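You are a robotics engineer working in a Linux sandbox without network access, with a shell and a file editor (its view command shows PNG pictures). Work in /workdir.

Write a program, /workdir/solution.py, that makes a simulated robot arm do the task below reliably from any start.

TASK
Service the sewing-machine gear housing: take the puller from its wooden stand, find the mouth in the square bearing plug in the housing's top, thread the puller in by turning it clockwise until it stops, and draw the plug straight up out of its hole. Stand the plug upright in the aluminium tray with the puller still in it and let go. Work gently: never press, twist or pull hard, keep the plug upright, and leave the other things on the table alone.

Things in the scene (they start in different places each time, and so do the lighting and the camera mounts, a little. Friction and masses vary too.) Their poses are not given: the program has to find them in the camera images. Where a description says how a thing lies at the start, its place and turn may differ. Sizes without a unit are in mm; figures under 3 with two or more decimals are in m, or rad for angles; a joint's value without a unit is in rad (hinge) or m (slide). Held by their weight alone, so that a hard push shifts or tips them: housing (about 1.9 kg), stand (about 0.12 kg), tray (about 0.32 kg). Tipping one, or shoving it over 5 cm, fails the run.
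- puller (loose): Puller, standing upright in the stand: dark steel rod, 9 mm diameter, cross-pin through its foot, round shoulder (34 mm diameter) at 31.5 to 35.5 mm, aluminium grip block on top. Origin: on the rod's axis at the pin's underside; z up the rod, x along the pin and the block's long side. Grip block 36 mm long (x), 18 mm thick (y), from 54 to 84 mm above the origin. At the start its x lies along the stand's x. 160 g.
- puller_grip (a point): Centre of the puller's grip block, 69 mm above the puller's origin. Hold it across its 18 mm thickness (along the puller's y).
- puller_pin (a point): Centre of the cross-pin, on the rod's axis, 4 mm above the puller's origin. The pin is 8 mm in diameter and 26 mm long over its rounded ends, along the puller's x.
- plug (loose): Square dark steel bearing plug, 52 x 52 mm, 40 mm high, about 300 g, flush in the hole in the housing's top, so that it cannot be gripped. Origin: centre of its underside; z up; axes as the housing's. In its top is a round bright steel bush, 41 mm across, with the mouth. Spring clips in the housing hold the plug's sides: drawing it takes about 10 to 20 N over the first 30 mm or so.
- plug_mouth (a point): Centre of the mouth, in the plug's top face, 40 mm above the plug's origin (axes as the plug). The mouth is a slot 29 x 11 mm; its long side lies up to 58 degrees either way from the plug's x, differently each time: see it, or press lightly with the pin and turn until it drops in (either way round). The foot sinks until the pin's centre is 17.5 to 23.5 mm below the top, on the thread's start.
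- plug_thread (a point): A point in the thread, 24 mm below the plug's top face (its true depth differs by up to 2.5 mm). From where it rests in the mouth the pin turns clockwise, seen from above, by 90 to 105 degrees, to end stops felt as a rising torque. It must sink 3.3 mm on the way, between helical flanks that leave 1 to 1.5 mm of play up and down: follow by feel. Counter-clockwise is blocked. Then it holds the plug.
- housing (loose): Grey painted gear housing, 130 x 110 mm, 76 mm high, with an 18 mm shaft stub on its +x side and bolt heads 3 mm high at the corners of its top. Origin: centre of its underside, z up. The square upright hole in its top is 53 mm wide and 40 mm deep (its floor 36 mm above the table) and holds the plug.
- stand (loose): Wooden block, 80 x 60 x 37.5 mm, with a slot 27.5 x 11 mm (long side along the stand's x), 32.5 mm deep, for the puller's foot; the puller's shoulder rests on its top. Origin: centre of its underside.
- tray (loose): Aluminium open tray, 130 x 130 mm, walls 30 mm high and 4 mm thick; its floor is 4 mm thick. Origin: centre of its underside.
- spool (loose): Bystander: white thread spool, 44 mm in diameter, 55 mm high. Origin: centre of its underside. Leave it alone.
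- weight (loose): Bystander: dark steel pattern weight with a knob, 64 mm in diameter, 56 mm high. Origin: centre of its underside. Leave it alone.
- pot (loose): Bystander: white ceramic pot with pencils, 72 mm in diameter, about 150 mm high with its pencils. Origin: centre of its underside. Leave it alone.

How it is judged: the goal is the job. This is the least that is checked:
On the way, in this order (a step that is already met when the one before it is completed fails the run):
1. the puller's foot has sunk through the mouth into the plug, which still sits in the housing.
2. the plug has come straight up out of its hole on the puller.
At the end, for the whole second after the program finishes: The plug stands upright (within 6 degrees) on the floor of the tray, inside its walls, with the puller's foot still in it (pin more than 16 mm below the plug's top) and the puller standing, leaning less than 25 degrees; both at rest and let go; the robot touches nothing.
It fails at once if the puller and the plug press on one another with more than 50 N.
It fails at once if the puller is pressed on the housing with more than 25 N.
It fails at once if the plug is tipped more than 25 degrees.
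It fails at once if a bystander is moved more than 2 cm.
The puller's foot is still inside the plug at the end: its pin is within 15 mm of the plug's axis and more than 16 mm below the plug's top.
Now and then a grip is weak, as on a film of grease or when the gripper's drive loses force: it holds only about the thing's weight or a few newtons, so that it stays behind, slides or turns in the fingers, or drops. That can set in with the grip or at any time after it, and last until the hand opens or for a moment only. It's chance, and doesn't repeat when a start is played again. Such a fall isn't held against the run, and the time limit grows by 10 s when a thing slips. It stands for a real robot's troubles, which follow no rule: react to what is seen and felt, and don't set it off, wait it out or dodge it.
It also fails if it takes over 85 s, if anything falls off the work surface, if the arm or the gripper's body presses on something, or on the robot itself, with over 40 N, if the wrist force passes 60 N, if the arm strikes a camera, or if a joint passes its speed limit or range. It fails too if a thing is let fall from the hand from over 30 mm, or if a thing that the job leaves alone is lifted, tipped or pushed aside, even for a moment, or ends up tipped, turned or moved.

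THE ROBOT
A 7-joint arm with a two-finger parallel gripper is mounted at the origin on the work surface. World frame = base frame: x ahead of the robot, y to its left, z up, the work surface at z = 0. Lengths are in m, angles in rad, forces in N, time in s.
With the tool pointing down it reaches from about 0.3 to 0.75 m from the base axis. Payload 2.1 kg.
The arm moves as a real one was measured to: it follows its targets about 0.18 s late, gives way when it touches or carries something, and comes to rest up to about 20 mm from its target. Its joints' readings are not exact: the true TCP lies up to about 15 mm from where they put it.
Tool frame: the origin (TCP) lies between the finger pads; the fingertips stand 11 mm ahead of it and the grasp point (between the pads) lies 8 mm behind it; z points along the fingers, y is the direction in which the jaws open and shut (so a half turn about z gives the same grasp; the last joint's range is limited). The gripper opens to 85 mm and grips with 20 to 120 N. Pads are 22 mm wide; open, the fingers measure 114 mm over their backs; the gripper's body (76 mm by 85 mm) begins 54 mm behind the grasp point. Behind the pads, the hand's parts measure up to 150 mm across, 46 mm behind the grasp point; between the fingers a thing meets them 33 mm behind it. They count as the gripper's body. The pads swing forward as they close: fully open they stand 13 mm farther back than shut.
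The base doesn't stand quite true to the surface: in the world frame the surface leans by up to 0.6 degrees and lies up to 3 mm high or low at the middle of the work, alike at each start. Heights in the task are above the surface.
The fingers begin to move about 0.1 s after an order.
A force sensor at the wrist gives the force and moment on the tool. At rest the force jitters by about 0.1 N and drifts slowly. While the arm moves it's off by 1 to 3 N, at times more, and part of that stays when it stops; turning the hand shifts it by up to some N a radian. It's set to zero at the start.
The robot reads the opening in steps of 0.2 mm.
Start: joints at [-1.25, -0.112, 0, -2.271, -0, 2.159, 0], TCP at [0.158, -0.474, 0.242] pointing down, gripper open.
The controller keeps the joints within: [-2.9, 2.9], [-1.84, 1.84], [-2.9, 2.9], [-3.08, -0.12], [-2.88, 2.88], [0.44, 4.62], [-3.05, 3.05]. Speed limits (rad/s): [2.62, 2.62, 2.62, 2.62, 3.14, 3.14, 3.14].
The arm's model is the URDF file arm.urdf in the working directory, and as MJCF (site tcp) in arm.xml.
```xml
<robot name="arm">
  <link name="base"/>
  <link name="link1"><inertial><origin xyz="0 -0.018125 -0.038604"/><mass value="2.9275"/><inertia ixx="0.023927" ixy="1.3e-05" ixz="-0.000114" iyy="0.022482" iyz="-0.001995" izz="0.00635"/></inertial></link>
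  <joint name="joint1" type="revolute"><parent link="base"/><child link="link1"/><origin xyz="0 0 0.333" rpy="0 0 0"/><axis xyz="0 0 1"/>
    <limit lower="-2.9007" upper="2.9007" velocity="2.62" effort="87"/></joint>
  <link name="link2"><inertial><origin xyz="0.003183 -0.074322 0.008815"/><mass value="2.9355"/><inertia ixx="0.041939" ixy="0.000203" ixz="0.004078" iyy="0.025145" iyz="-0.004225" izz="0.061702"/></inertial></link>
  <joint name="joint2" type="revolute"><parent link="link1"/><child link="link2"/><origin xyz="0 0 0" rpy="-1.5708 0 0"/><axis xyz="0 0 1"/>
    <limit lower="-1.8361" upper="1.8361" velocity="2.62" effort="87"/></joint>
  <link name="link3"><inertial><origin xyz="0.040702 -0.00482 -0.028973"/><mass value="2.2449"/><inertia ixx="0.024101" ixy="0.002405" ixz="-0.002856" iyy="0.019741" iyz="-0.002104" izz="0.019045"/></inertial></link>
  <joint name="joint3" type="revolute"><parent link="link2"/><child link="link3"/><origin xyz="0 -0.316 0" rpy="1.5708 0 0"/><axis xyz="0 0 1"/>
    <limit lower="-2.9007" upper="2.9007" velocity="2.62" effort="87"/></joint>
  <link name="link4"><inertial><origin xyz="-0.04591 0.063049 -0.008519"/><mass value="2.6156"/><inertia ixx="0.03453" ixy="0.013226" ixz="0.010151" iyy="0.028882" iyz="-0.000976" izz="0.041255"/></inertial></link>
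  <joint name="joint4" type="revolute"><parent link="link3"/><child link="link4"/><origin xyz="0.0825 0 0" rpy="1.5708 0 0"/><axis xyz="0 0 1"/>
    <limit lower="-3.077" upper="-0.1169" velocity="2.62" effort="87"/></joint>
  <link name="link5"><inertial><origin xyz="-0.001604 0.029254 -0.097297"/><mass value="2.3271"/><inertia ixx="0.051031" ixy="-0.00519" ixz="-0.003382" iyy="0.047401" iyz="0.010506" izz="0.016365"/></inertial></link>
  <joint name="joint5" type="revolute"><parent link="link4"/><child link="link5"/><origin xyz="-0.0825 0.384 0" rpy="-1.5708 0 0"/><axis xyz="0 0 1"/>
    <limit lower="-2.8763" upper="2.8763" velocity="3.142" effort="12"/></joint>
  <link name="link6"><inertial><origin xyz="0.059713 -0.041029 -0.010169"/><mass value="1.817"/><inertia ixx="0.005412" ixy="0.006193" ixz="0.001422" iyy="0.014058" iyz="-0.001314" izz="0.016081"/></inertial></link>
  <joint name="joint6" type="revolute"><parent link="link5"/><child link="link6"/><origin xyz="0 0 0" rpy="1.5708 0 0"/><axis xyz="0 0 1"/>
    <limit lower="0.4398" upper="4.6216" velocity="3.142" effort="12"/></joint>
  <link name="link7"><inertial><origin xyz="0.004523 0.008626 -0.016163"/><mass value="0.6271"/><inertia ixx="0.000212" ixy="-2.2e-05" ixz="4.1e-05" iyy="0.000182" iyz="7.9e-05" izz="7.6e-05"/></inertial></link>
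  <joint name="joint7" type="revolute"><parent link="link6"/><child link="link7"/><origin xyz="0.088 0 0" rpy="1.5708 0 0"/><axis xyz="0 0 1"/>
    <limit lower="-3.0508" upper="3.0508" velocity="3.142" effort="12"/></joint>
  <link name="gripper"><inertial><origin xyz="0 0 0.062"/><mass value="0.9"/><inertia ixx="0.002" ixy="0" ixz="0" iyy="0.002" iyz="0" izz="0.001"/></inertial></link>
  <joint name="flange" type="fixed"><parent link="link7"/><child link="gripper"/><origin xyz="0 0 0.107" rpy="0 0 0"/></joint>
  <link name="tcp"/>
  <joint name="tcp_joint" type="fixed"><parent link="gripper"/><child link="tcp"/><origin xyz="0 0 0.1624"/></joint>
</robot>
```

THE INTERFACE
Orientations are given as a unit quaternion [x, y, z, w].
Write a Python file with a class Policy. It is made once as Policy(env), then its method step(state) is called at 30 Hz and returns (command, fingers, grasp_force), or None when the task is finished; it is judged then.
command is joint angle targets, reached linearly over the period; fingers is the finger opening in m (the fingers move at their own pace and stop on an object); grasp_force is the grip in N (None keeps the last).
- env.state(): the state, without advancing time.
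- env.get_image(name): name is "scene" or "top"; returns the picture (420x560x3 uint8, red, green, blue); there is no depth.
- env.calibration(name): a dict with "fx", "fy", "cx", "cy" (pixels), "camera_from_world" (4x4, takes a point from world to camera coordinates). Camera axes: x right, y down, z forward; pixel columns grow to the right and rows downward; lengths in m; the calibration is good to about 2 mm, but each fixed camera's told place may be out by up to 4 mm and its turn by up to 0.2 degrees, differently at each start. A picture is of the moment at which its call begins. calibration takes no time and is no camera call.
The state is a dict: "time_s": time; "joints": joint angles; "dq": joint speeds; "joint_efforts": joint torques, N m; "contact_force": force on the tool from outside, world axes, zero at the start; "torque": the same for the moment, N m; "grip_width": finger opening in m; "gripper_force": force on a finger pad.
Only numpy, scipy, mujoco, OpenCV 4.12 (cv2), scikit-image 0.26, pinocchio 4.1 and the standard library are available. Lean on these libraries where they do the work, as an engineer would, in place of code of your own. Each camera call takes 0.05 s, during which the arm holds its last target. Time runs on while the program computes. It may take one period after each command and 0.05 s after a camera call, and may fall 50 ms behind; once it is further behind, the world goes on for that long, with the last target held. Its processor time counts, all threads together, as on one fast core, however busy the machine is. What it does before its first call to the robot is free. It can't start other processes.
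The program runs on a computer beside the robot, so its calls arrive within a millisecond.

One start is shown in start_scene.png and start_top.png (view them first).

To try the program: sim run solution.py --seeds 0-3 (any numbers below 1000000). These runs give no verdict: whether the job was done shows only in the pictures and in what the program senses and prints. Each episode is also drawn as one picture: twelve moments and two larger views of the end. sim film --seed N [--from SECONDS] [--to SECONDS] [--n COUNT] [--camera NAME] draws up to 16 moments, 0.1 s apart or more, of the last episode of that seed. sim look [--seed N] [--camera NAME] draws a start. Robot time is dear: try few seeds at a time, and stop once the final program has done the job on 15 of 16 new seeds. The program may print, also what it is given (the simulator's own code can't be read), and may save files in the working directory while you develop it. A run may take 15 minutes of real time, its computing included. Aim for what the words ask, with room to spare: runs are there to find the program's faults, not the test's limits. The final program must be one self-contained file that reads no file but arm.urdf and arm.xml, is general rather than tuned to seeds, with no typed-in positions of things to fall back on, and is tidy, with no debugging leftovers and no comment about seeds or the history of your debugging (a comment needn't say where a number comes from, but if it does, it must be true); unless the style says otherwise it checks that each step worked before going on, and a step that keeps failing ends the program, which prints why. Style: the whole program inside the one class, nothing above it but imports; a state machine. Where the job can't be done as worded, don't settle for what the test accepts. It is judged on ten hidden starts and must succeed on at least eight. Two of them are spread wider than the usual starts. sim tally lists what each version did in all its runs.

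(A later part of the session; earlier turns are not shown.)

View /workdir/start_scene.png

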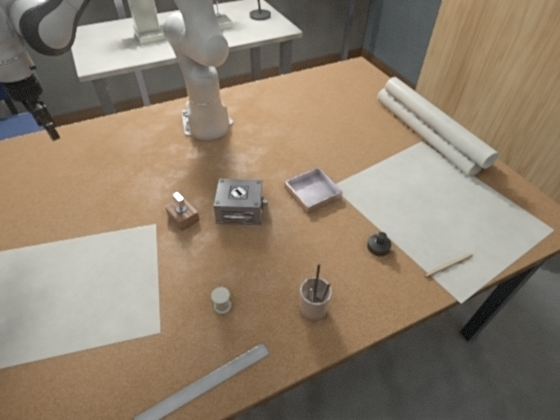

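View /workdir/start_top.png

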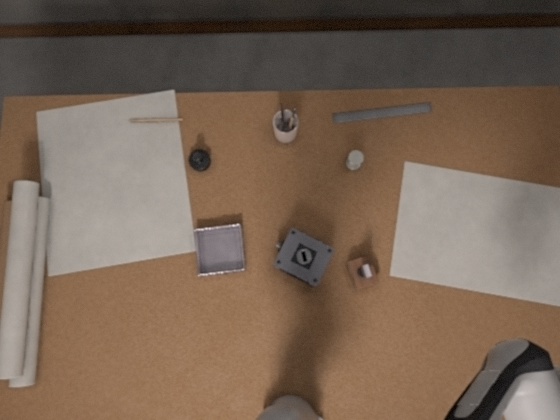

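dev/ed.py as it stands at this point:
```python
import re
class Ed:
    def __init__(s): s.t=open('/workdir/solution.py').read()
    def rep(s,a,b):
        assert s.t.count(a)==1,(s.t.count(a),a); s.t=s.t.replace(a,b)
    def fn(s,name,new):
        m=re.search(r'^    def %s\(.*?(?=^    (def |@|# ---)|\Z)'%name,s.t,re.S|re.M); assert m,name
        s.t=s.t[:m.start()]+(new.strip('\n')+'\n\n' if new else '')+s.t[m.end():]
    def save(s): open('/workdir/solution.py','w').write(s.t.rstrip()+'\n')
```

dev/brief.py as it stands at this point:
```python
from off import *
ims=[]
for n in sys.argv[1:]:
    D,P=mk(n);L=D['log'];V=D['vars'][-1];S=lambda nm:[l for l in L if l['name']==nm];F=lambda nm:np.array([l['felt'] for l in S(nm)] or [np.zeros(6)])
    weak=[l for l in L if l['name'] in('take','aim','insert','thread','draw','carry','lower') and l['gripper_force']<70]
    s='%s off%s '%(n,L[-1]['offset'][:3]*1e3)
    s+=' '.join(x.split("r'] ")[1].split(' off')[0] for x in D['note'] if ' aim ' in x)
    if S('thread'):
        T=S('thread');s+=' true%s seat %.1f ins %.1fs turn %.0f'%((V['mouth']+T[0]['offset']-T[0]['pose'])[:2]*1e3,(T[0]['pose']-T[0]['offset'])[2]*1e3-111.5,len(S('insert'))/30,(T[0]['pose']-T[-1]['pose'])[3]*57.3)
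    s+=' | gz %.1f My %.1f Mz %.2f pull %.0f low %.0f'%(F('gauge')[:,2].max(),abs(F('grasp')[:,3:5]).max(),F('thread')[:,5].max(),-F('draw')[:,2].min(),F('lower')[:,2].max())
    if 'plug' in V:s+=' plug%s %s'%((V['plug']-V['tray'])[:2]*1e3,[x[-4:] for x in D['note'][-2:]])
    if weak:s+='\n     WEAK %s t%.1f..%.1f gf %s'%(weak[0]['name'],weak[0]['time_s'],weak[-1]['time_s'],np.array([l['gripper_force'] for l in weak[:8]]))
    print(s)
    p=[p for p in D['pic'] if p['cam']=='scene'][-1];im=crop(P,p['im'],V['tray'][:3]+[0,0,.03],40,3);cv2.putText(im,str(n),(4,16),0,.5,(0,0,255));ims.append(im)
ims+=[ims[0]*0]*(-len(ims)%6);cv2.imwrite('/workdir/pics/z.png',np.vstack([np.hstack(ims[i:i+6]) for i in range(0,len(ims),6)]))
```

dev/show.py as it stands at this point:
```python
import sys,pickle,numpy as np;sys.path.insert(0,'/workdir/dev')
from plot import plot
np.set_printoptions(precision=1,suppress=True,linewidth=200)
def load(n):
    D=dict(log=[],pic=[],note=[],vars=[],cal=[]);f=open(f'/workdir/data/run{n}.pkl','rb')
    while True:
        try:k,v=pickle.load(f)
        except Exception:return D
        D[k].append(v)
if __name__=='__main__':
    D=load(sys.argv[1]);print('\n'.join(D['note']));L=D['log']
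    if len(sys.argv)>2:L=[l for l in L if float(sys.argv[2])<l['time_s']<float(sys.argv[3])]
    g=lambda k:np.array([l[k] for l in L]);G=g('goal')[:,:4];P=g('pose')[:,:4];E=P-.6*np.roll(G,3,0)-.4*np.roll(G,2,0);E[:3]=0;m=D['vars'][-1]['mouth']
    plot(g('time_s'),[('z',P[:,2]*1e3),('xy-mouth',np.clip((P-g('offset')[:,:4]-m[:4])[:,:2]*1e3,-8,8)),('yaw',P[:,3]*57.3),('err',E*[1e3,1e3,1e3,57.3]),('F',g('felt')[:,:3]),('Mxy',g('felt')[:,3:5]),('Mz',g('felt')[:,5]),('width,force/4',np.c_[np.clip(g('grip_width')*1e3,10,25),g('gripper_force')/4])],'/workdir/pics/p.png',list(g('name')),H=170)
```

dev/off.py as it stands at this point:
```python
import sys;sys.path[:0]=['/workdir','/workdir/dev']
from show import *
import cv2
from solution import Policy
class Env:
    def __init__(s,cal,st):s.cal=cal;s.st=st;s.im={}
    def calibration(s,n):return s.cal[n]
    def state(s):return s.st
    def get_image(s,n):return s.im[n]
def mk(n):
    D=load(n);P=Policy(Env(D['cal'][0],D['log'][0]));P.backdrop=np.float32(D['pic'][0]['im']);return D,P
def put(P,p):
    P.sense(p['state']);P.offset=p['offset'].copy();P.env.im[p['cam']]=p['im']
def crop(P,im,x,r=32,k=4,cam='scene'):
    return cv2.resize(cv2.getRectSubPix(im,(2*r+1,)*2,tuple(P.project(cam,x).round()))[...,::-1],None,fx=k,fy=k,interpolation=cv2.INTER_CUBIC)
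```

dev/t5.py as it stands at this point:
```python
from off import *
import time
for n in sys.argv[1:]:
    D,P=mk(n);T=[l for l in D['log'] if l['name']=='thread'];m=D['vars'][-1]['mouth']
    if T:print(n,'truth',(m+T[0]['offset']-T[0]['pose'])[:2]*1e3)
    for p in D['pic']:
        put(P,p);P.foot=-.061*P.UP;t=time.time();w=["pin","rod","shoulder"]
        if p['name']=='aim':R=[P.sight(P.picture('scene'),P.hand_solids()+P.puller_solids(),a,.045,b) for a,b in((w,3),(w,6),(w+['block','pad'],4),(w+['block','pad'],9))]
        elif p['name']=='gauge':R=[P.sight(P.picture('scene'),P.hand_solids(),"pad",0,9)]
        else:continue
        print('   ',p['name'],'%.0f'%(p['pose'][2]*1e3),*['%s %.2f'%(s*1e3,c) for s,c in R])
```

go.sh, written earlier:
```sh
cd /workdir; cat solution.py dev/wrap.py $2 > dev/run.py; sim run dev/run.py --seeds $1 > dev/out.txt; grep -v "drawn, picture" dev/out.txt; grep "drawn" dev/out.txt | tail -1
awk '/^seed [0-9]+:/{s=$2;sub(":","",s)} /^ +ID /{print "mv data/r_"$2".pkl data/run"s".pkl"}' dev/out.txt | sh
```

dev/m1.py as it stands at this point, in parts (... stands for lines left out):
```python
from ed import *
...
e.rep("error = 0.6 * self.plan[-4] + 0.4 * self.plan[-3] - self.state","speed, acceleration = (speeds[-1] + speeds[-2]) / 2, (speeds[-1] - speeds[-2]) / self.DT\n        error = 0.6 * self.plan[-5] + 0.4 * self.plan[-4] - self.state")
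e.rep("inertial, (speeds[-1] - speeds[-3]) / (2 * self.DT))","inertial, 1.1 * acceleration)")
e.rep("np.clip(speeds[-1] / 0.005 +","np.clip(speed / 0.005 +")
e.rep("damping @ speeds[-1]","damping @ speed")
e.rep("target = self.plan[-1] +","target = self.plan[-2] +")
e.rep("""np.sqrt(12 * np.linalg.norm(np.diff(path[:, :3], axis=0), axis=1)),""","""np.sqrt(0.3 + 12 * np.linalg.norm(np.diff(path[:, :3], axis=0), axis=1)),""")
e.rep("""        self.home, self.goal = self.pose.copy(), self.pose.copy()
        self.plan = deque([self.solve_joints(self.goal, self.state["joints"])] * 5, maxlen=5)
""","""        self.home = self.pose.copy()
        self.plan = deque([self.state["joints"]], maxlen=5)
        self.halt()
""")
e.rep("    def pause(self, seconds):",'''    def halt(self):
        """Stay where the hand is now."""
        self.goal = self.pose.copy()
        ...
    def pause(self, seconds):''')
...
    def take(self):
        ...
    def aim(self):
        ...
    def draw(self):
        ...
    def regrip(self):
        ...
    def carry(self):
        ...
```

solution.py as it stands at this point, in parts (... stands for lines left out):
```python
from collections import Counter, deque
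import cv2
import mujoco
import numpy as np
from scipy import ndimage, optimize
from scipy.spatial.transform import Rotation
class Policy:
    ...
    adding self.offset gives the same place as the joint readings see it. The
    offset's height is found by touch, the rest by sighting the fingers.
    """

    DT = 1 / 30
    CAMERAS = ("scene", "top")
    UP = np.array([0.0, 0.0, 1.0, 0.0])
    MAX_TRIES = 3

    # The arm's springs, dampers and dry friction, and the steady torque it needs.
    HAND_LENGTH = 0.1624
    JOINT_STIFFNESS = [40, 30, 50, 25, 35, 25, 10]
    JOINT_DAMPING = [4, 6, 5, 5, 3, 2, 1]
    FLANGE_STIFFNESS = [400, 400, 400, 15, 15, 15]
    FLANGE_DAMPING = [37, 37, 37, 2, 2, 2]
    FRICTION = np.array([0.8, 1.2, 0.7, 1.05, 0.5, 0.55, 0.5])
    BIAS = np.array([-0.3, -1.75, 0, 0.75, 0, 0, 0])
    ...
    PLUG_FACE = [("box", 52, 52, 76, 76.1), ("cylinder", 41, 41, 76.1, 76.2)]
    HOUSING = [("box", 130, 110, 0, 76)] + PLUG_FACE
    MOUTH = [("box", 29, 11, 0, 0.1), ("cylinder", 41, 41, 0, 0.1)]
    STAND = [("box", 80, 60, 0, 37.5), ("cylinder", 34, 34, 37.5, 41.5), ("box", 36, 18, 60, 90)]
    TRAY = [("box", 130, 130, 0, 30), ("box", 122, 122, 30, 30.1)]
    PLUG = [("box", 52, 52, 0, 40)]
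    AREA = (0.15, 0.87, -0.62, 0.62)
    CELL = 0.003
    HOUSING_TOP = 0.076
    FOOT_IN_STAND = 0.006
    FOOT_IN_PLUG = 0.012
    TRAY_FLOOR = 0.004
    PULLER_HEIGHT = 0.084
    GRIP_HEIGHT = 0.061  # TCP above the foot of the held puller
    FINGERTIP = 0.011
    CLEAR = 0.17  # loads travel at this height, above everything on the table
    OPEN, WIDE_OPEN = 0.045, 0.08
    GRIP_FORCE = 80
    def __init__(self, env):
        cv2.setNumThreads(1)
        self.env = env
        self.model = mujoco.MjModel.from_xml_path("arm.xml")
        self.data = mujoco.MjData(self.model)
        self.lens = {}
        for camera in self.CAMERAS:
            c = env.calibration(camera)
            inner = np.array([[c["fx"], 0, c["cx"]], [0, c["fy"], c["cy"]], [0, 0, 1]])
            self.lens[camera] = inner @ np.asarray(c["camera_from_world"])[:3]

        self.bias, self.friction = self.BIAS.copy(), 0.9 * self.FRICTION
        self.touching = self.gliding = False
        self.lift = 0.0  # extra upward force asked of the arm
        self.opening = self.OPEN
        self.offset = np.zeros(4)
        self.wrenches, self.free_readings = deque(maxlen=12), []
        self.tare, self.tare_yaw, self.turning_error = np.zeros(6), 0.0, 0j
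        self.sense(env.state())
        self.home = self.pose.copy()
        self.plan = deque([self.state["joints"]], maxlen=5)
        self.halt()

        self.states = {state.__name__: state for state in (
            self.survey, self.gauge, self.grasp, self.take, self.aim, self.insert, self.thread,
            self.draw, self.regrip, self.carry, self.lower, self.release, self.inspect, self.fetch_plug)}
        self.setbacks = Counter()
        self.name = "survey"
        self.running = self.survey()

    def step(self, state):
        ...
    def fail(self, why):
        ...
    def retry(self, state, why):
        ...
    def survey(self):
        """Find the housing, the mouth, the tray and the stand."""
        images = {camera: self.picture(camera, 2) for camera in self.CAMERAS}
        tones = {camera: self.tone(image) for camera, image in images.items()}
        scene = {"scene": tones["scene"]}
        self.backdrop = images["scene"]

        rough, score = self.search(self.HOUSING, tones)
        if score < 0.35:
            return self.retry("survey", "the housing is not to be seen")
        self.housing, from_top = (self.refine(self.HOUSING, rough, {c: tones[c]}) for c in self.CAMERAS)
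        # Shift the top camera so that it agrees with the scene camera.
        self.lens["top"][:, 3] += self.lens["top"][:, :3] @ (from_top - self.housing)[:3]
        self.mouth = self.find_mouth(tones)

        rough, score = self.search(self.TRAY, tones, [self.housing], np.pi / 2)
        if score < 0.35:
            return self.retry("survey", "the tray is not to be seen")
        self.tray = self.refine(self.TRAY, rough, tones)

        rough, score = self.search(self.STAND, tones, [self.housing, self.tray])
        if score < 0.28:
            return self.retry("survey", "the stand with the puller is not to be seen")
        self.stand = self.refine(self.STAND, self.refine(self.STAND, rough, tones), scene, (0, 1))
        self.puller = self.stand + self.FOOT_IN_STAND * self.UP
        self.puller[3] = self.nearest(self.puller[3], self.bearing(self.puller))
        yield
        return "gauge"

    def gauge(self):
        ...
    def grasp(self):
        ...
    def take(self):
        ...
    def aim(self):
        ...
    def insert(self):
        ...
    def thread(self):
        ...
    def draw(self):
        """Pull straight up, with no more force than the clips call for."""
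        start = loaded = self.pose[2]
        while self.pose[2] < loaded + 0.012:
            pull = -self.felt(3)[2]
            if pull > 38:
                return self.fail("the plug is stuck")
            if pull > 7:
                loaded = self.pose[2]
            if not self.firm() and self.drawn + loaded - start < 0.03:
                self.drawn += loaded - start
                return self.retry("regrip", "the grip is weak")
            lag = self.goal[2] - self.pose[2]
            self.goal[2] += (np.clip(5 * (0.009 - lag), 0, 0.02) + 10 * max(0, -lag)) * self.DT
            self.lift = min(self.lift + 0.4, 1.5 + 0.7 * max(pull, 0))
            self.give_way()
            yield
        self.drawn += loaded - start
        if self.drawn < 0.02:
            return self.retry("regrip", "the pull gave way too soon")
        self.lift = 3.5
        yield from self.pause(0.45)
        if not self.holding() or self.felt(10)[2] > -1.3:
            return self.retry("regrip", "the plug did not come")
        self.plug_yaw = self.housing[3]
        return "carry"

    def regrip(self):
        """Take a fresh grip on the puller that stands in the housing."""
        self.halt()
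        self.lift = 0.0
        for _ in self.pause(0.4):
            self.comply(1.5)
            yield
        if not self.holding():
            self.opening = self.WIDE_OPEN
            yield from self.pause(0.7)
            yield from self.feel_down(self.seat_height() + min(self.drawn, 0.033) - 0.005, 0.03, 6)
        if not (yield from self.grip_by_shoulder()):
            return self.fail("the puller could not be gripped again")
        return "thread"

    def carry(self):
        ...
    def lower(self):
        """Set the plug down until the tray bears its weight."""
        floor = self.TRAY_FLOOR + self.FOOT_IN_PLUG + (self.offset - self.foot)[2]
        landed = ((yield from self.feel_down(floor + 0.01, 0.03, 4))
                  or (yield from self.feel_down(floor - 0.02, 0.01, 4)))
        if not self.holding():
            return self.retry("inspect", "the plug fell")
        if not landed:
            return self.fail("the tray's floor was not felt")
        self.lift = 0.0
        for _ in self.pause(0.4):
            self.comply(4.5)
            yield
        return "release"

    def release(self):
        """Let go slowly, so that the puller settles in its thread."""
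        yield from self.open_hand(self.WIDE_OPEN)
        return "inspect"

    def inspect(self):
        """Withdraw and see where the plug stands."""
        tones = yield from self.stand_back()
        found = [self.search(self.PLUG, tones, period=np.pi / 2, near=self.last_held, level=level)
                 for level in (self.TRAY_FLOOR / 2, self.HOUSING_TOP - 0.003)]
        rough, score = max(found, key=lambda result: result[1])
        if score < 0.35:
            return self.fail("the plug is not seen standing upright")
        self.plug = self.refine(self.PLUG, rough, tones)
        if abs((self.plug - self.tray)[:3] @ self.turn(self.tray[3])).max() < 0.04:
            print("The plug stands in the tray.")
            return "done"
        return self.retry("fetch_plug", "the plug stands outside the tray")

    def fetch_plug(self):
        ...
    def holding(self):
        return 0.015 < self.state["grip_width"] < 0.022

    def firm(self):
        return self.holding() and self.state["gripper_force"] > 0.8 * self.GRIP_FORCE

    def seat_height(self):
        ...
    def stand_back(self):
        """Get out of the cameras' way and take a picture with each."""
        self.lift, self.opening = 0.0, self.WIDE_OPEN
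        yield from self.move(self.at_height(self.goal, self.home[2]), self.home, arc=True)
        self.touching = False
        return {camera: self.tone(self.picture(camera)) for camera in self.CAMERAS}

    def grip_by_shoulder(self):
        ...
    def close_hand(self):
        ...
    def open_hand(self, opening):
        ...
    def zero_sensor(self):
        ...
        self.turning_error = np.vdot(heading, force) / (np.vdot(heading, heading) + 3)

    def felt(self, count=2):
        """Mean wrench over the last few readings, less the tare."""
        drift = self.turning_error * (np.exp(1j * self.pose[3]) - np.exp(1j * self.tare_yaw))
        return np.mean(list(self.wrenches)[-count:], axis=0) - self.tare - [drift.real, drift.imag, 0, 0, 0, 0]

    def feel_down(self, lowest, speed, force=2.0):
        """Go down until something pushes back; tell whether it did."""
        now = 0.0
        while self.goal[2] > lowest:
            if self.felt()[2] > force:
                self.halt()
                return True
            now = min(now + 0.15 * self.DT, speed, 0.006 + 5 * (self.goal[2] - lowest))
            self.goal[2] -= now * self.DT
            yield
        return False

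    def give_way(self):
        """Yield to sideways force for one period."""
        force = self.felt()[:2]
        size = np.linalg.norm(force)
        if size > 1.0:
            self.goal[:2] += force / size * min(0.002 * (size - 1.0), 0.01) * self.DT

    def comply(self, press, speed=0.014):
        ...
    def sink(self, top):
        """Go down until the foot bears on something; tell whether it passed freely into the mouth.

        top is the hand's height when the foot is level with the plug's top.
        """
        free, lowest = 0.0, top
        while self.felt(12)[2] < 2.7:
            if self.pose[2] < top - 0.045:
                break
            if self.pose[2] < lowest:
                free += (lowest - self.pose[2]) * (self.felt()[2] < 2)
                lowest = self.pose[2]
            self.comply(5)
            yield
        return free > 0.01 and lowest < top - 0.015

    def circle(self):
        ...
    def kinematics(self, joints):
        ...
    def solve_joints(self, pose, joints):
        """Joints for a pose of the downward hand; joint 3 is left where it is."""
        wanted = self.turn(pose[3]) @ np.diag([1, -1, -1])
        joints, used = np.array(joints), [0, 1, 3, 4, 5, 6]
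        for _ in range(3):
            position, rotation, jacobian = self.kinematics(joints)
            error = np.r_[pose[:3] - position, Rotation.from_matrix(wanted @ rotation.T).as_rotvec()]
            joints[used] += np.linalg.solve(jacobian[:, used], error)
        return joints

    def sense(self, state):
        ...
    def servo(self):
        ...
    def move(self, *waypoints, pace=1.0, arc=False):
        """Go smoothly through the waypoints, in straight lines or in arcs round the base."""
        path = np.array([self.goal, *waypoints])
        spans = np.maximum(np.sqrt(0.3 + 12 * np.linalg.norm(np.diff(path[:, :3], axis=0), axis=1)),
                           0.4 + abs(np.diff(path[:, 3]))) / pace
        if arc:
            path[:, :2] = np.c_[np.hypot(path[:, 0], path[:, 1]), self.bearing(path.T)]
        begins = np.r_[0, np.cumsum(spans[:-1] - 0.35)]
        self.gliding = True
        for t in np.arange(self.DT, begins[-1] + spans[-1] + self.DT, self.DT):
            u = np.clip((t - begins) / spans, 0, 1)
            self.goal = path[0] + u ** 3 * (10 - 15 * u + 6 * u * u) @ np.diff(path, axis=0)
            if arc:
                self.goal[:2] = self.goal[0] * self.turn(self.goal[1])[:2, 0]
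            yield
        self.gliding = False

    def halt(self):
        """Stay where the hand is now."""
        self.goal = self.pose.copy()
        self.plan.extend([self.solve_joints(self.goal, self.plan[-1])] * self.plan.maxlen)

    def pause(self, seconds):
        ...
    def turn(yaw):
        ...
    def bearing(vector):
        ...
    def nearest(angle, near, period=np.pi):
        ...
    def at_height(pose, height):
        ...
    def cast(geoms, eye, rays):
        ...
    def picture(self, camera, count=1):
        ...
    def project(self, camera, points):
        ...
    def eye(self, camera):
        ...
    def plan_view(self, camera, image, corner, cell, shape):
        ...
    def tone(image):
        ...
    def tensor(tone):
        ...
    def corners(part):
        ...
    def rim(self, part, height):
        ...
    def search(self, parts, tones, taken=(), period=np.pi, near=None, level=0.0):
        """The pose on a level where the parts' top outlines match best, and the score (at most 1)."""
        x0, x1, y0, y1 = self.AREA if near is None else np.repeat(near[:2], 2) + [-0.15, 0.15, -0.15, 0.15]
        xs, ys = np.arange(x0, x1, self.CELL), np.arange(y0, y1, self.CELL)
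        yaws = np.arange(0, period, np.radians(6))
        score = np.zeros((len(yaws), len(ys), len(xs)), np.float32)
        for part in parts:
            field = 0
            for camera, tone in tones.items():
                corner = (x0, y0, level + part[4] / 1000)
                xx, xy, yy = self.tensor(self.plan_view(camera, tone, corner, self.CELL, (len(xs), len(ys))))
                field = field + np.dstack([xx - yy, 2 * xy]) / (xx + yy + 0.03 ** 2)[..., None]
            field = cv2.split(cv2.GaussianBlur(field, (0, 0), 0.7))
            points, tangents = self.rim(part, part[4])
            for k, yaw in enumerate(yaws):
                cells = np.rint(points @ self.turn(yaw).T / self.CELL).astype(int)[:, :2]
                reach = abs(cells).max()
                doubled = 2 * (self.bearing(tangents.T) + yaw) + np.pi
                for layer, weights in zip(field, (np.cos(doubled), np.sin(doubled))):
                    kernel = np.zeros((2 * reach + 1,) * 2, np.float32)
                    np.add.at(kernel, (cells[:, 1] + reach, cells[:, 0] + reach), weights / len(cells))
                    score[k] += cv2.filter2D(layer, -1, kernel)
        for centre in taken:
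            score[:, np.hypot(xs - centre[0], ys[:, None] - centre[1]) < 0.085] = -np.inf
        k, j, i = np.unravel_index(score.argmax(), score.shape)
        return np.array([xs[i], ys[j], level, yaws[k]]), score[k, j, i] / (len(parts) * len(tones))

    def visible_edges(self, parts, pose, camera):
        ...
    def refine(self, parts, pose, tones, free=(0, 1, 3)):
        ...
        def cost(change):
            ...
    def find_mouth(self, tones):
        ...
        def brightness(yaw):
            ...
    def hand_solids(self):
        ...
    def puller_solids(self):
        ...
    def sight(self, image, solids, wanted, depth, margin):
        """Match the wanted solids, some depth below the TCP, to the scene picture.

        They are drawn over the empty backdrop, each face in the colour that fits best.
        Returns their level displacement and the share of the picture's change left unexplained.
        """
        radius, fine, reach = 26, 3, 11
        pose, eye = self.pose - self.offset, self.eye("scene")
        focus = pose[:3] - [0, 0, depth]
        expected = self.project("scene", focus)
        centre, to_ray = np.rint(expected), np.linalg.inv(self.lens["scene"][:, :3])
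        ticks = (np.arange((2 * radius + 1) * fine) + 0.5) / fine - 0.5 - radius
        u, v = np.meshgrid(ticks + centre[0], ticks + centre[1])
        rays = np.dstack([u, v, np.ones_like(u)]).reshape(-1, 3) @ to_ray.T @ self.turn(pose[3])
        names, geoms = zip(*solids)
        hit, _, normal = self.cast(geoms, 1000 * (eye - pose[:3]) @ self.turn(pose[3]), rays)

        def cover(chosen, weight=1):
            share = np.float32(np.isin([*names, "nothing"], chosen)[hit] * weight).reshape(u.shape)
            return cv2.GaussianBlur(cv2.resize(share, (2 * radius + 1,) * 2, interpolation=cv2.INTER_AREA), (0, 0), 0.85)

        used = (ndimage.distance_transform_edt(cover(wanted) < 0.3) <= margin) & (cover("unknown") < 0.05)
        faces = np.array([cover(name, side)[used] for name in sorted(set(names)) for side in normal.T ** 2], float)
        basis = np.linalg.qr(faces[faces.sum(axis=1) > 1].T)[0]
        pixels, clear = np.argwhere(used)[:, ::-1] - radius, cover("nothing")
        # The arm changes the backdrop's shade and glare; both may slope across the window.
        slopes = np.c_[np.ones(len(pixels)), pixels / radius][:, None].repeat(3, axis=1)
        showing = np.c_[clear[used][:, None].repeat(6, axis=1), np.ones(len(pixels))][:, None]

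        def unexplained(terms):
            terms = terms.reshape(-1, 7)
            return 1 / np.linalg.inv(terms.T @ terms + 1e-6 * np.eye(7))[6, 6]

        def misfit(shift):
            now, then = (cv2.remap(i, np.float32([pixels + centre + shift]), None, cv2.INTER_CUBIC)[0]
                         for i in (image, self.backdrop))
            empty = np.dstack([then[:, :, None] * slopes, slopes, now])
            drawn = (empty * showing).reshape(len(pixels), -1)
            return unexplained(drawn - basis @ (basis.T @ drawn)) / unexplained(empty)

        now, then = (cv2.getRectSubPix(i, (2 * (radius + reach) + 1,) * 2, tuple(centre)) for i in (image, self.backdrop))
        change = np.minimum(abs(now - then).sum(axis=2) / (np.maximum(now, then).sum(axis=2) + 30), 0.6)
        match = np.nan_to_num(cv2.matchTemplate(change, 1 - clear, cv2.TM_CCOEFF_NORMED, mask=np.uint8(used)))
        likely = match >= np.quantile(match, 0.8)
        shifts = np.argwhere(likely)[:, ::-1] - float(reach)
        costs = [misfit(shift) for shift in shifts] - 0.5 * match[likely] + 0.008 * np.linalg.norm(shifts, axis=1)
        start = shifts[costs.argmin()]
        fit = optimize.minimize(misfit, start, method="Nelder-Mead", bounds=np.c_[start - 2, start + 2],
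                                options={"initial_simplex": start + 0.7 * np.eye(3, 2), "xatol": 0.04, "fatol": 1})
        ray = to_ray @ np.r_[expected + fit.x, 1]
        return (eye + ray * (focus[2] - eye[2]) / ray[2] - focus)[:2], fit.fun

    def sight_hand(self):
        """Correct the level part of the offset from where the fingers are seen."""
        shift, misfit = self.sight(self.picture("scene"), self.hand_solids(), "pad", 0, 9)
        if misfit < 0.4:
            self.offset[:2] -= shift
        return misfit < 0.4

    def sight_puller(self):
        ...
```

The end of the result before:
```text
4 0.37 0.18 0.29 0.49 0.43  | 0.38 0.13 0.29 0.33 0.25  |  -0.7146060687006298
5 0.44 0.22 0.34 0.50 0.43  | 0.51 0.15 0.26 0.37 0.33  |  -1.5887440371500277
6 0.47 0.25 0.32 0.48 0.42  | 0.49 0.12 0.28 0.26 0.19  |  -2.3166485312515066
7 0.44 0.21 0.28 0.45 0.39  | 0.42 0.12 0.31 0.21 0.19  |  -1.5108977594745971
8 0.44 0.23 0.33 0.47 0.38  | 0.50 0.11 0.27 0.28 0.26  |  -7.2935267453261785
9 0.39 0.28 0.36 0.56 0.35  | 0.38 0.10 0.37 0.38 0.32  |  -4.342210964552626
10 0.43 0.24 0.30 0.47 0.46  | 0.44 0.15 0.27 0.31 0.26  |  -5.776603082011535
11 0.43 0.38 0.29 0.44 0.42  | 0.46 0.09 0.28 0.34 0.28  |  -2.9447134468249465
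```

```bash
cd /workdir; cat > dev/m5.py <<'E'
from ed import *
e=Ed()
e.rep("""        free, lowest = 0.0, top
        while self.felt(12)[2] < 2.7:
            if self.pose[2] < top - 0.045:
                break
            if self.pose[2] < lowest:
                free += (lowest - self.pose[2]) * (self.felt()[2] < 2)
                lowest = self.pose[2]
""","""        free, lowest, borne = 0.0, top, 0.0
        while borne < 0.5 and self.goal[2] > top - 0.045:
            resisted = self.felt(4)[2] > 2.2
            borne = borne + self.DT if resisted else 0.0
            if self.pose[2] < lowest:
                free += 0.0 if resisted else lowest - self.pose[2]
                lowest = self.pose[2]
""")
e.rep("> 0.8 * self.GRIP_FORCE","> 0.9 * self.GRIP_FORCE")
e.rep("MAX_TRIES = 3","MAX_TRIES = 5")
e.rep("""        self.backdrop = images["scene"]
""","""        self.backdrop, self.first_tones = images["scene"], tones
""")
e.rep("return {camera: self.tone(self.picture(camera)) for camera in self.CAMERAS}","return {camera: self.tone(self.picture(camera)) - first for camera, first in self.first_tones.items()}")
e.rep("Get out of the cameras' way and take a picture with each.","Get out of the cameras' way; return what has changed in their pictures since the start.")
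e.rep("""        found = [self.search(self.PLUG, tones, period=np.pi / 2, near=self.last_held, level=level)
                 for level in (self.TRAY_FLOOR / 2, self.HOUSING_TOP - 0.003)]
        rough, score = max(found, key=lambda result: result[1])
        if score < 0.35:
""","""        below = self.search(self.PLUG, tones, [self.housing], np.pi / 2, (self.last_held, 0.2), self.TRAY_FLOOR / 2)
        on_housing = self.search(self.PLUG, tones, [], np.pi / 2, (self.housing, 0.09), self.HOUSING_TOP - 0.003)
        rough, score = max(below, on_housing, key=lambda result: result[1]) if self.fallen else below
        if score < 0.27:
""")
e.rep("""self.AREA if near is None else np.repeat(near[:2], 2) + [-0.15, 0.15, -0.15, 0.15]""","""np.add.outer(near[0][:2], [-near[1], near[1]]).ravel() if near else self.AREA""")
e.rep('''match best, and the score (at most 1)."""
''','''match best, and the score (at most 1).

        taken lists the places of other things; near is a centre and a distance to search within.
        """
''')
e.rep("""        tones = yield from self.stand_back()
""","""        fallen = self.state["grip_width"] < self.OPEN
        tones = yield from self.stand_back()
""")
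e.rep("if self.fallen else","if fallen else")
e.save()
E
python3 dev/m5.py
cat > dev/inj.sh <<'E'
# seed state delay duration opening hide
cat > /workdir/dev/inj.py <<F

_Q=Policy
class Policy(_Q):
    t0=None;over=False
    def step(s,st):
        if s.t0 is None and s.name=='$2':s.t0=st['time_s']+$3
        on=s.t0 is not None and s.t0<st['time_s']<s.t0+$4 and not s.over
        if $6 and s.t0 is not None and not s.over:st=dict(st,gripper_force=78.)
        r=super().step(st)
        if on and r:
            if r[1]>.02:s.over=True
            else:r=(r[0],$5,r[2])
        return r
F
bash /workdir/dev/go.sh $1 /workdir/dev/inj.py | grep -v " ID "
E
bash dev/inj.sh 12 draw 1.2 99 0.0182 0; bash dev/inj.sh 13 draw 1.75 99 0.0184 1;  bash dev/inj.sh 15 carry 2.3 99 0.0184 0; bash dev/inj.sh 14 aim 2.0 99 0.0184 0; python3 dev/brief.py 12 13 14 15
```

```text
seed 12: ran (50.23 s, 1.72 s of it while the program computed)
  peaks (forces smoothed over 0.04 s; joint_speed as a share of its limit): {'wrist_N': 13.59, 'joint_speed': 0.63}
  printed:
    29.7 s, 'draw': the grip is weak; going to 'regrip'.
    The plug stands in the tray.
    END done 48.8
1 run
seed 12 drawn, picture: /workdir/pics/film_34_12.png
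seed 13: ran (52.13 s, 1.77 s of it while the program computed)
  peaks (forces smoothed over 0.04 s; joint_speed as a share of its limit): {'wrist_N': 17.01, 'joint_speed': 0.63}
  printed:
    30.9 s, 'draw': the plug did not come; going to 'regrip'.
    The plug stands in the tray.
    END done 50.7
1 run
seed 13 drawn, picture: /workdir/pics/film_35_13.png
seed 15: ran (41.48 s, 1.82 s of it while the program computed)
  peaks (forces smoothed over 0.04 s; joint_speed as a share of its limit): {'wrist_N': 14.04, 'joint_speed': 0.4}
  printed:
    Giving up in 'lower': the tray's floor was not felt.
    END failed 40.2
1 run
seed 15 drawn, picture: /workdir/pics/film_36_15.png
seed 14: ran (27.35 s, 1.88 s of it while the program computed)
  peaks (forces smoothed over 0.04 s; joint_speed as a share of its limit): {'wrist_N': 6.56, 'joint_speed': 0.45}
  printed:
    23.6 s, 'insert': the puller is slipping in the fingers; going to 'regrip'.
    Giving up in 'regrip': the puller could not be gripped again.
    END failed 26.1
1 run
seed 14 drawn, picture: /workdir/pics/film_37_14.png
12 off[3.9 1.3 8.9] [1.2 2.1] 0.07 [ 1.  -0.5] 0.10 true[0. 1.] seat 0.1 ins 3.1s turn 105 | gz 4.3 My 0.4 Mz 0.27 pull 13 low 7 plug[-0.8  9. ] ['0.39', '0.26']
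13 off[11.3 -1.9  9.3] [-0.   0.2] 0.06 [ 3.4 -3.5] 0.08 true[ 1.1 -1.9] seat -1.4 ins 3.2s turn 104 | gz 4.4 My 0.6 Mz 0.31 pull 16 low 8 plug[-4.4  6.7] ['0.42', '0.32']
14 off[13.1 -7.6 10.3] [4.  0.8] 0.05 [3.3 0.2] 0.12 | gz 5.4 My 0.6 Mz 0.00 pull -0 low 0
     WEAK aim t16.4..23.6 gf [0. 0. 0. 0. 0. 0. 0. 0.]
15 off[10.2 -4.3  9.4] [1.4 1.6] 0.09 [2.  1.2] 0.10 true[1.4 1.4] seat 0.6 ins 3.0s turn 101 | gz 4.5 My 0.5 Mz 0.27 pull 13 low 1
     WEAK carry t33.0..40.1 gf [0. 0. 0. 0. 0. 0. 0. 0.]
```

View /workdir/pics/film_36_15.png

View /workdir/pics/film_37_14.png

```bash
cd /workdir; python3 dev/show.py 13 26 46 >/dev/null
```

View /workdir/pics/p.png

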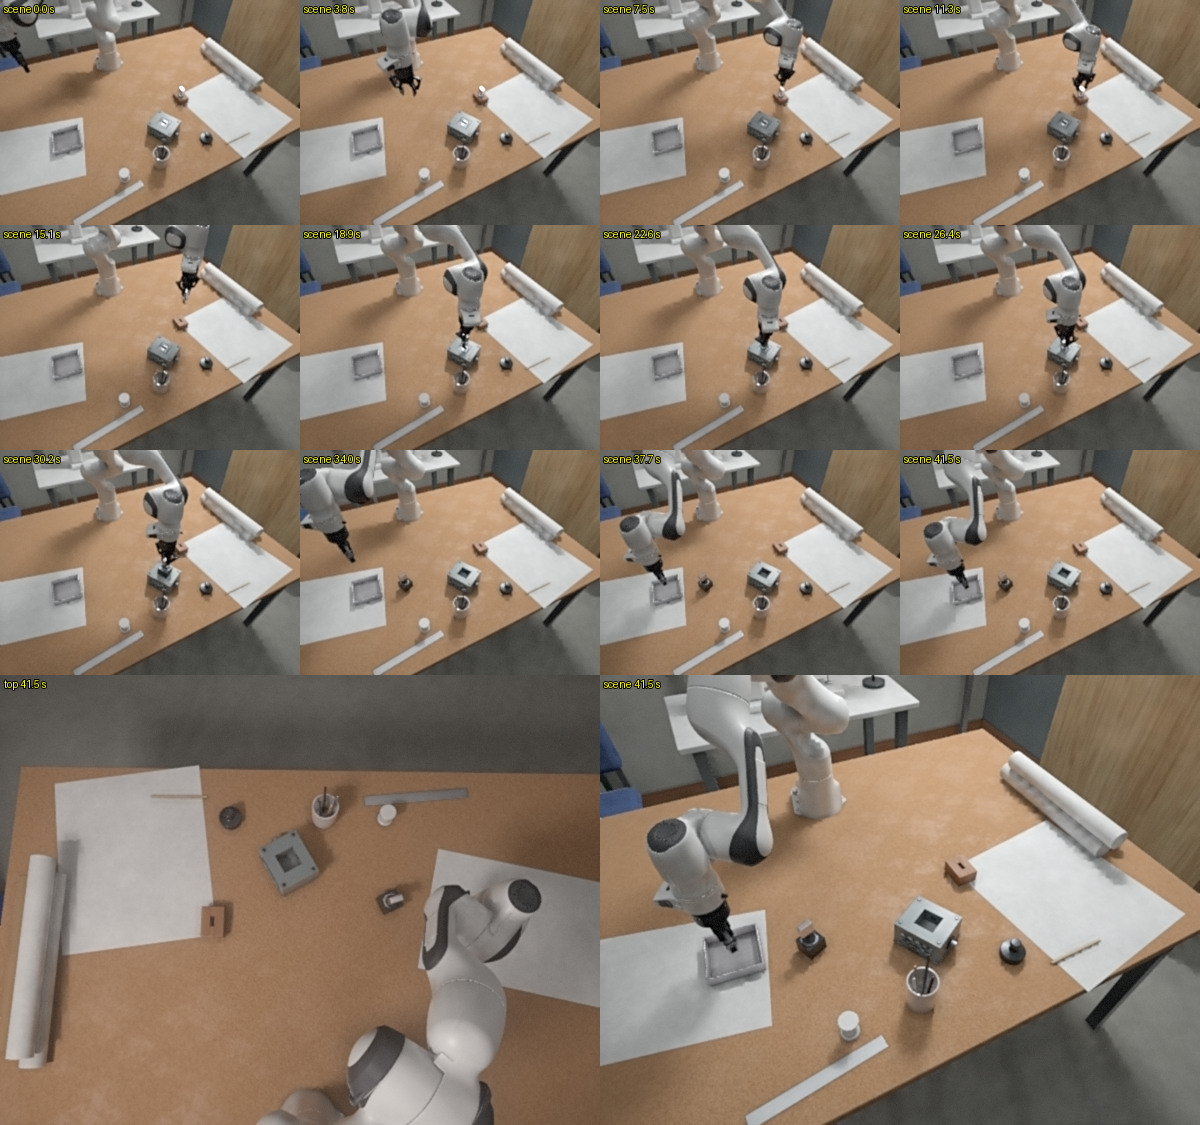

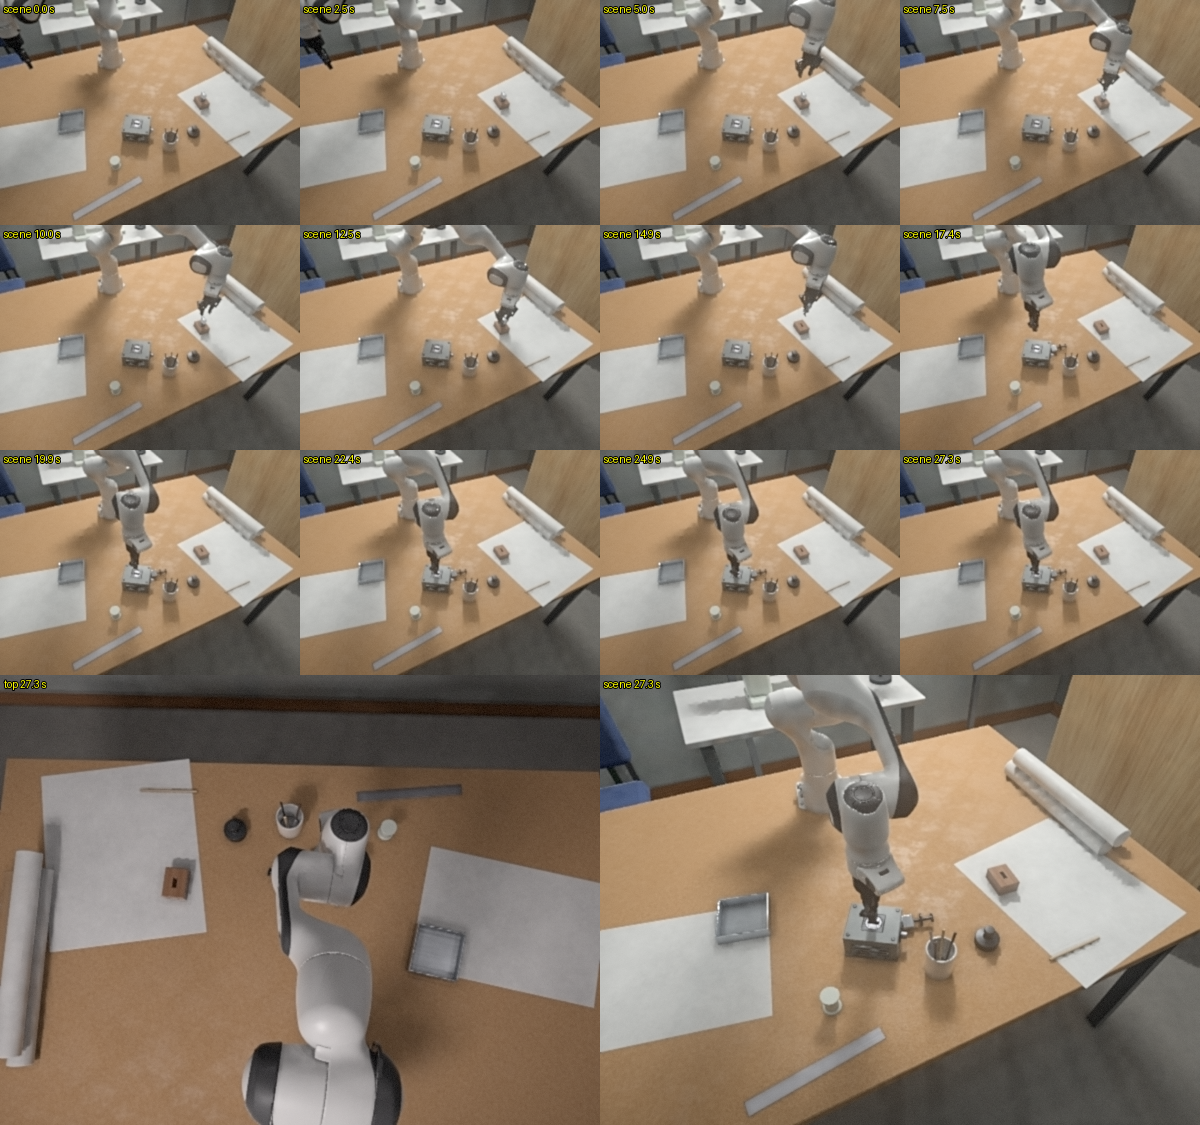

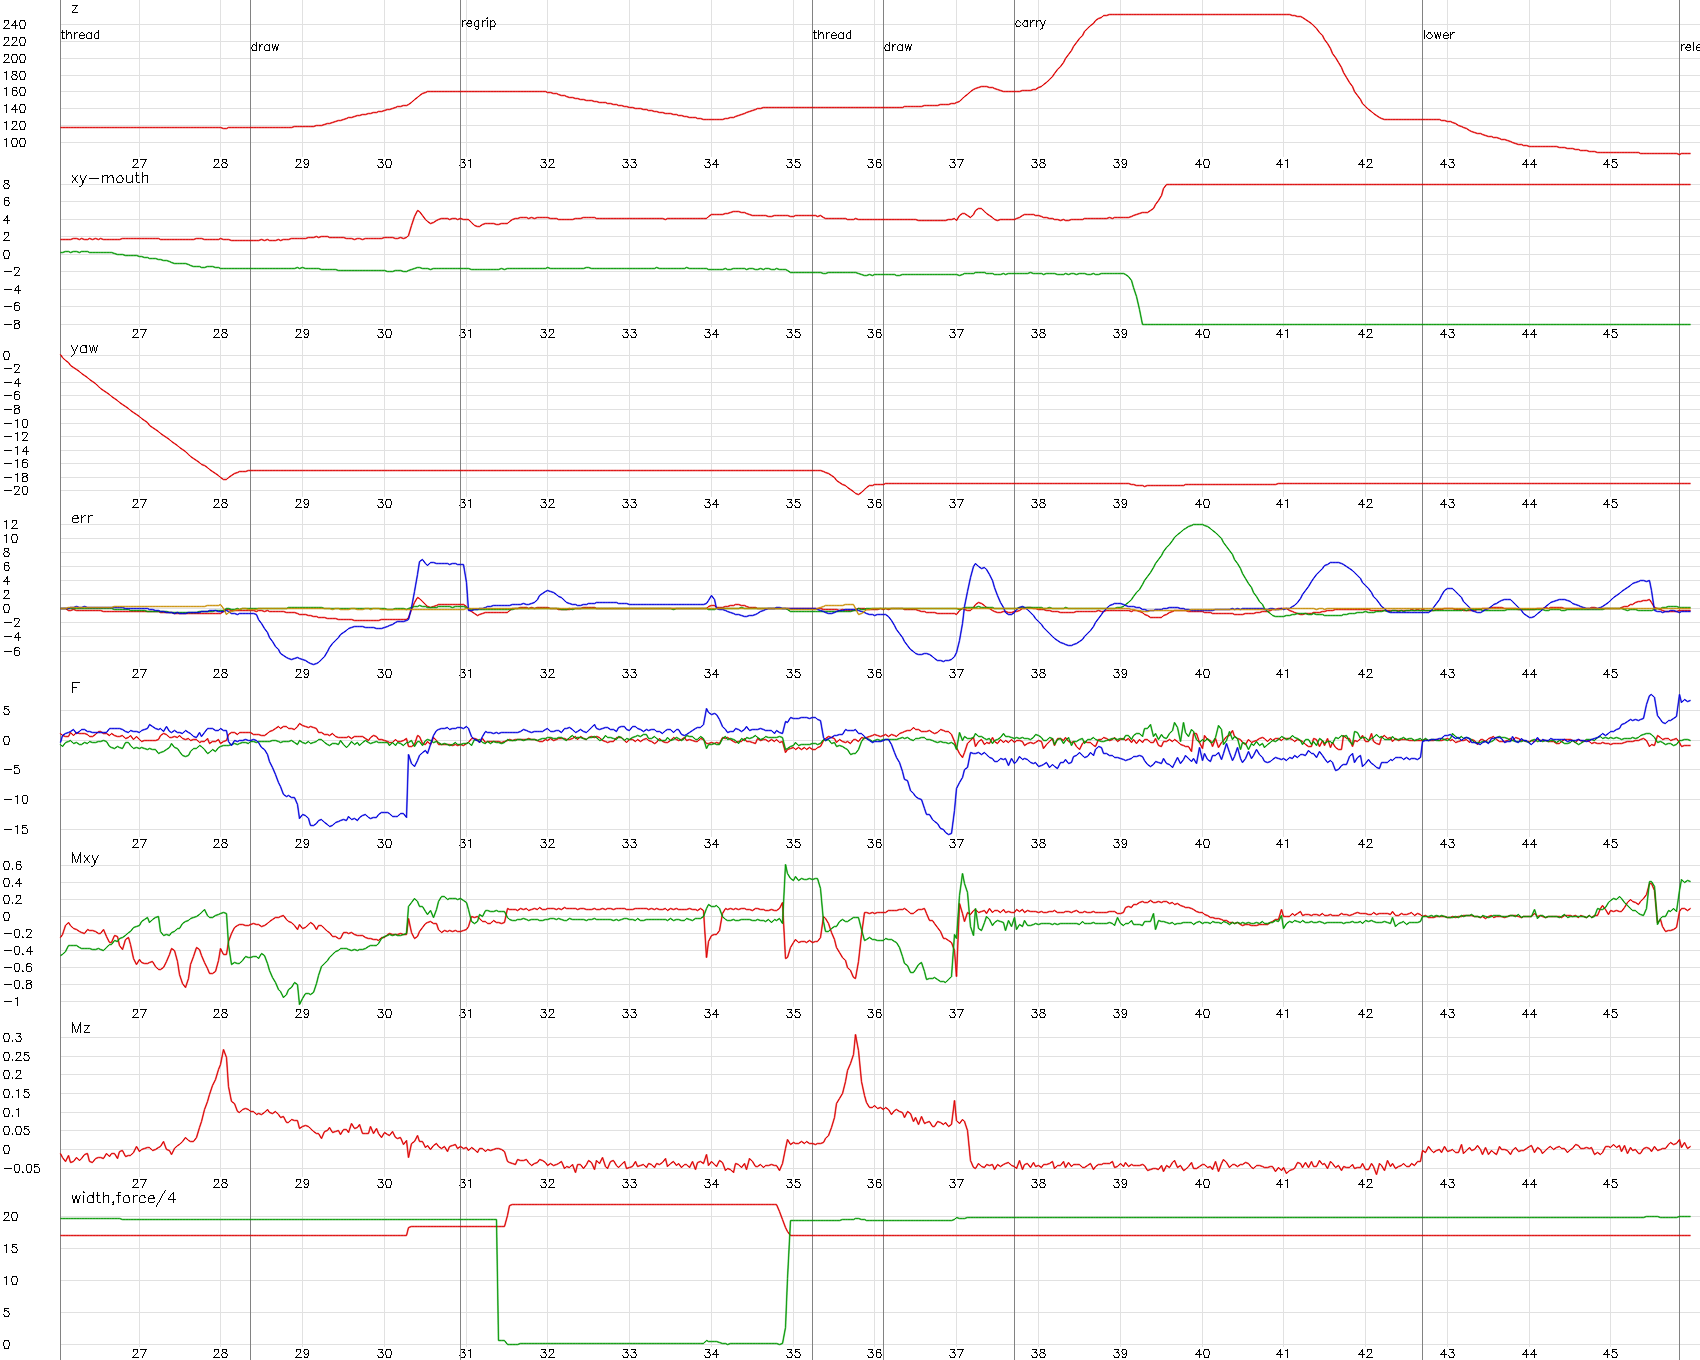

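```bash
cd /workdir; cat > dev/m6.py <<'E'
from ed import *
e=Ed()
e.rep("""        return 0.015 < self.state["grip_width"] < 0.022
""","""        return 0.015 < self.state["grip_width"] < 0.022 and self.state["gripper_force"] > 0.3
""")
e.fn('feel_down','''
    def feel_down(self, lowest, speed, force=2.0):
        """Go down until something pushes back and slows the hand; tell whether it did."""
        now, height = 0.0, self.pose[2]
        while self.goal[2] > lowest:
            slowed, height = height - self.pose[2] < 0.5 * now * self.DT, self.pose[2]
            if self.felt()[2] > (force if slowed else force + 5):
                self.halt()
                return True
            now = min(now + 0.15 * self.DT, speed, 0.006 + 5 * (self.goal[2] - lowest))
            self.goal[2] -= now * self.DT
            yield
        return False
''')
e.rep("""            self.comply(4.5)
            yield
""","""            self.comply(4.5)
            yield
        if self.felt(8)[2] < 1.8:
            return self.retry("lower", "the plug still hangs from the hand")
""")
e.rep("""        yield from self.open_hand(self.WIDE_OPEN)
""","""        yield from self.open_hand(self.WIDE_OPEN)
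        if self.state["time_s"] > self.TIME_LIMIT - 9:
            yield from self.move(self.goal + 0.05 * self.UP)
            print("The plug was set down; there is no time left to look at it.")
            return "done"
""")
e.rep("    MAX_TRIES = 5\n","    MAX_TRIES = 5\n    TIME_LIMIT = 85\n")
e.rep("""gripped again")
        return "thread"
""","""gripped again")
        # A plug that is almost out may no longer be kept from turning.
        return "thread" if self.drawn < 0.025 else "draw"
""")
e.rep("self.drawn + loaded - start < 0.03:","self.drawn + self.pose[2] - start < 0.035:")
e.rep("""        self.housing, from_top = (self.refine(self.HOUSING, rough, {c: tones[c]}) for c in self.CAMERAS)
""","""        self.housing, from_top = (self.refine(self.HOUSING, self.search(self.HOUSING, one, near=(rough, 0.11))[0], one)
                                  for one in (scene, {"top": tones["top"]}))
""")
e.rep("""        spans = np.maximum(np.sqrt(0.3 + 12 * np.linalg.norm(np.diff(path[:, :3], axis=0), axis=1)),
                           0.4 + abs(np.diff(path[:, 3]))) / pace
""","""        lengths = np.linalg.norm(np.diff(path[:, :3], axis=0), axis=1)
        wrist_turns = abs(np.diff(path[:, 3] - self.bearing(path.T)))
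        spans = np.maximum(np.sqrt(0.3 + 12 * lengths), 0.4 + 0.9 * wrist_turns)
""")
e.rep("pace=1.0, ","")
e.rep("""        for _ in range(3):
            position, rotation, jacobian = self.kinematics(joints)""","""        limits = joints + np.c_[[-2.2, 2.2]] * self.DT
        for _ in range(3):
            position, rotation, jacobian = self.kinematics(joints)""")
e.rep("""            joints[used] += np.linalg.solve(jacobian[:, used], error)
        return joints
""","""            joints[used] += np.linalg.lstsq(jacobian[:, used], error, rcond=0.005)[0]
        return np.clip(joints, *limits)
""")
e.rep("Joints for a pose of the downward hand; joint 3 is left where it is.","Joints, at most a period's travel away, for a pose of the downward hand; joint 3 is not used.")
e.rep("""        self.plan.extend([self.solve_joints(self.goal, self.plan[-1])] * self.plan.maxlen)
""","""        self.plan = deque([self.solve_joints(self.goal, self.state["joints"])] * 5, maxlen=5)
""")
e.rep("""        self.plan = deque([self.state["joints"]], maxlen=5)
""","")
e.rep("""        return (eye + ray * (focus[2] - eye[2]) / ray[2] - focus)[:2], fit.fun
""","""        # Free colours could also mimic the bare backdrop, so the first wanted solid must stand out from it.
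        change = cv2.getRectSubPix(change, clear.shape, tuple(radius + reach + fit.x))
        contrast = np.average(change, weights=cover(wanted[0]) ** 2 + 1e-9) - np.median(change[used & (clear > 0.9)])
        return (eye + ray * (focus[2] - eye[2]) / ray[2] - focus)[:2], (fit.fun, contrast)
""")
e.rep('self.hand_solids(), "pad", 0, 9','self.hand_solids(), ["pad"], 0, 9')
e.save()
E
python3 dev/m6.py
cat > dev/t5.py <<'E'
from off import *
for n in sys.argv[1:]:
    D,P=mk(n);s=n
    for p in D['pic']:
        put(P,p);P.foot=-.061*P.UP
        if p['name']=='aim':R=P.sight_puller()
        elif p['name']=='gauge':R=P.sight(P.picture('scene'),P.hand_solids(),["pad"],0,9)
        else:continue
        s+=' %s %.2f c%.2f |'%(p['name'],*R[1])
    print(s)
E
python3 dev/t5.py {0..15}
```

```text
0 gauge 0.06 c0.50 | gauge 0.03 c0.53 | aim 0.17 c0.25 | aim 0.08 c0.38 | aim 0.05 c0.37 | aim 0.21 c0.20 | aim 0.07 c0.45 | aim 0.08 c0.32 | aim 0.19 c0.23 | aim 0.07 c0.31 | aim 0.04 c0.37 | aim 0.20 c0.16 | aim 0.10 c0.36 | aim 0.07 c0.37 |
1 gauge 0.09 c0.43 | gauge 0.08 c0.44 | aim 0.06 c0.36 | aim 0.05 c0.41 | aim 0.06 c0.47 |
2 gauge 0.09 c0.47 | gauge 0.08 c0.47 | aim 0.11 c0.34 | aim 0.12 c0.34 | aim 0.13 c0.40 |
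3 gauge 0.08 c0.47 | gauge 0.07 c0.48 | aim 0.06 c0.34 | aim 0.09 c0.32 | aim 0.09 c0.41 |
4 gauge 0.13 c0.28 | gauge 0.11 c0.31 | aim 0.19 c0.23 | aim 0.08 c0.47 |
5 gauge 0.12 c0.34 | gauge 0.14 c0.36 | aim 0.13 c0.33 | aim 0.10 c0.37 | aim 0.12 c0.36 | aim 0.18 c0.21 |
6 gauge 0.06 c0.43 | gauge 0.06 c0.44 | aim 0.04 c0.29 | aim 0.04 c0.36 |
7 gauge 0.09 c0.35 | gauge 0.09 c0.38 | aim 0.03 c0.30 | aim 0.05 c0.45 | aim 0.04 c0.32 | aim 0.04 c0.37 |
8 gauge 0.04 c0.45 | gauge 0.05 c0.40 | aim 0.18 c0.24 | aim 0.10 c0.33 |
9 gauge 0.05 c0.45 | gauge 0.05 c0.43 | aim 0.15 c0.37 | aim 0.15 c0.42 |
10 gauge 0.02 c0.54 | gauge 0.02 c0.54 | aim 0.11 c0.29 | aim 0.07 c0.38 |
11 gauge 0.06 c0.50 | gauge 0.04 c0.49 | aim 0.18 c0.23 | aim 0.08 c0.49 |
12 gauge 0.08 c0.40 | gauge 0.07 c0.41 | aim 0.07 c0.33 | aim 0.10 c0.48 |
13 gauge 0.07 c0.42 | gauge 0.06 c0.42 | aim 0.07 c0.26 | aim 0.08 c0.46 |
14 gauge 0.04 c0.46 | gauge 0.05 c0.45 | aim 0.05 c-0.00 | aim 0.12 c0.00 |
15 gauge 0.06 c0.51 | gauge 0.05 c0.49 | aim 0.09 c0.38 | aim 0.10 c0.42 |
```

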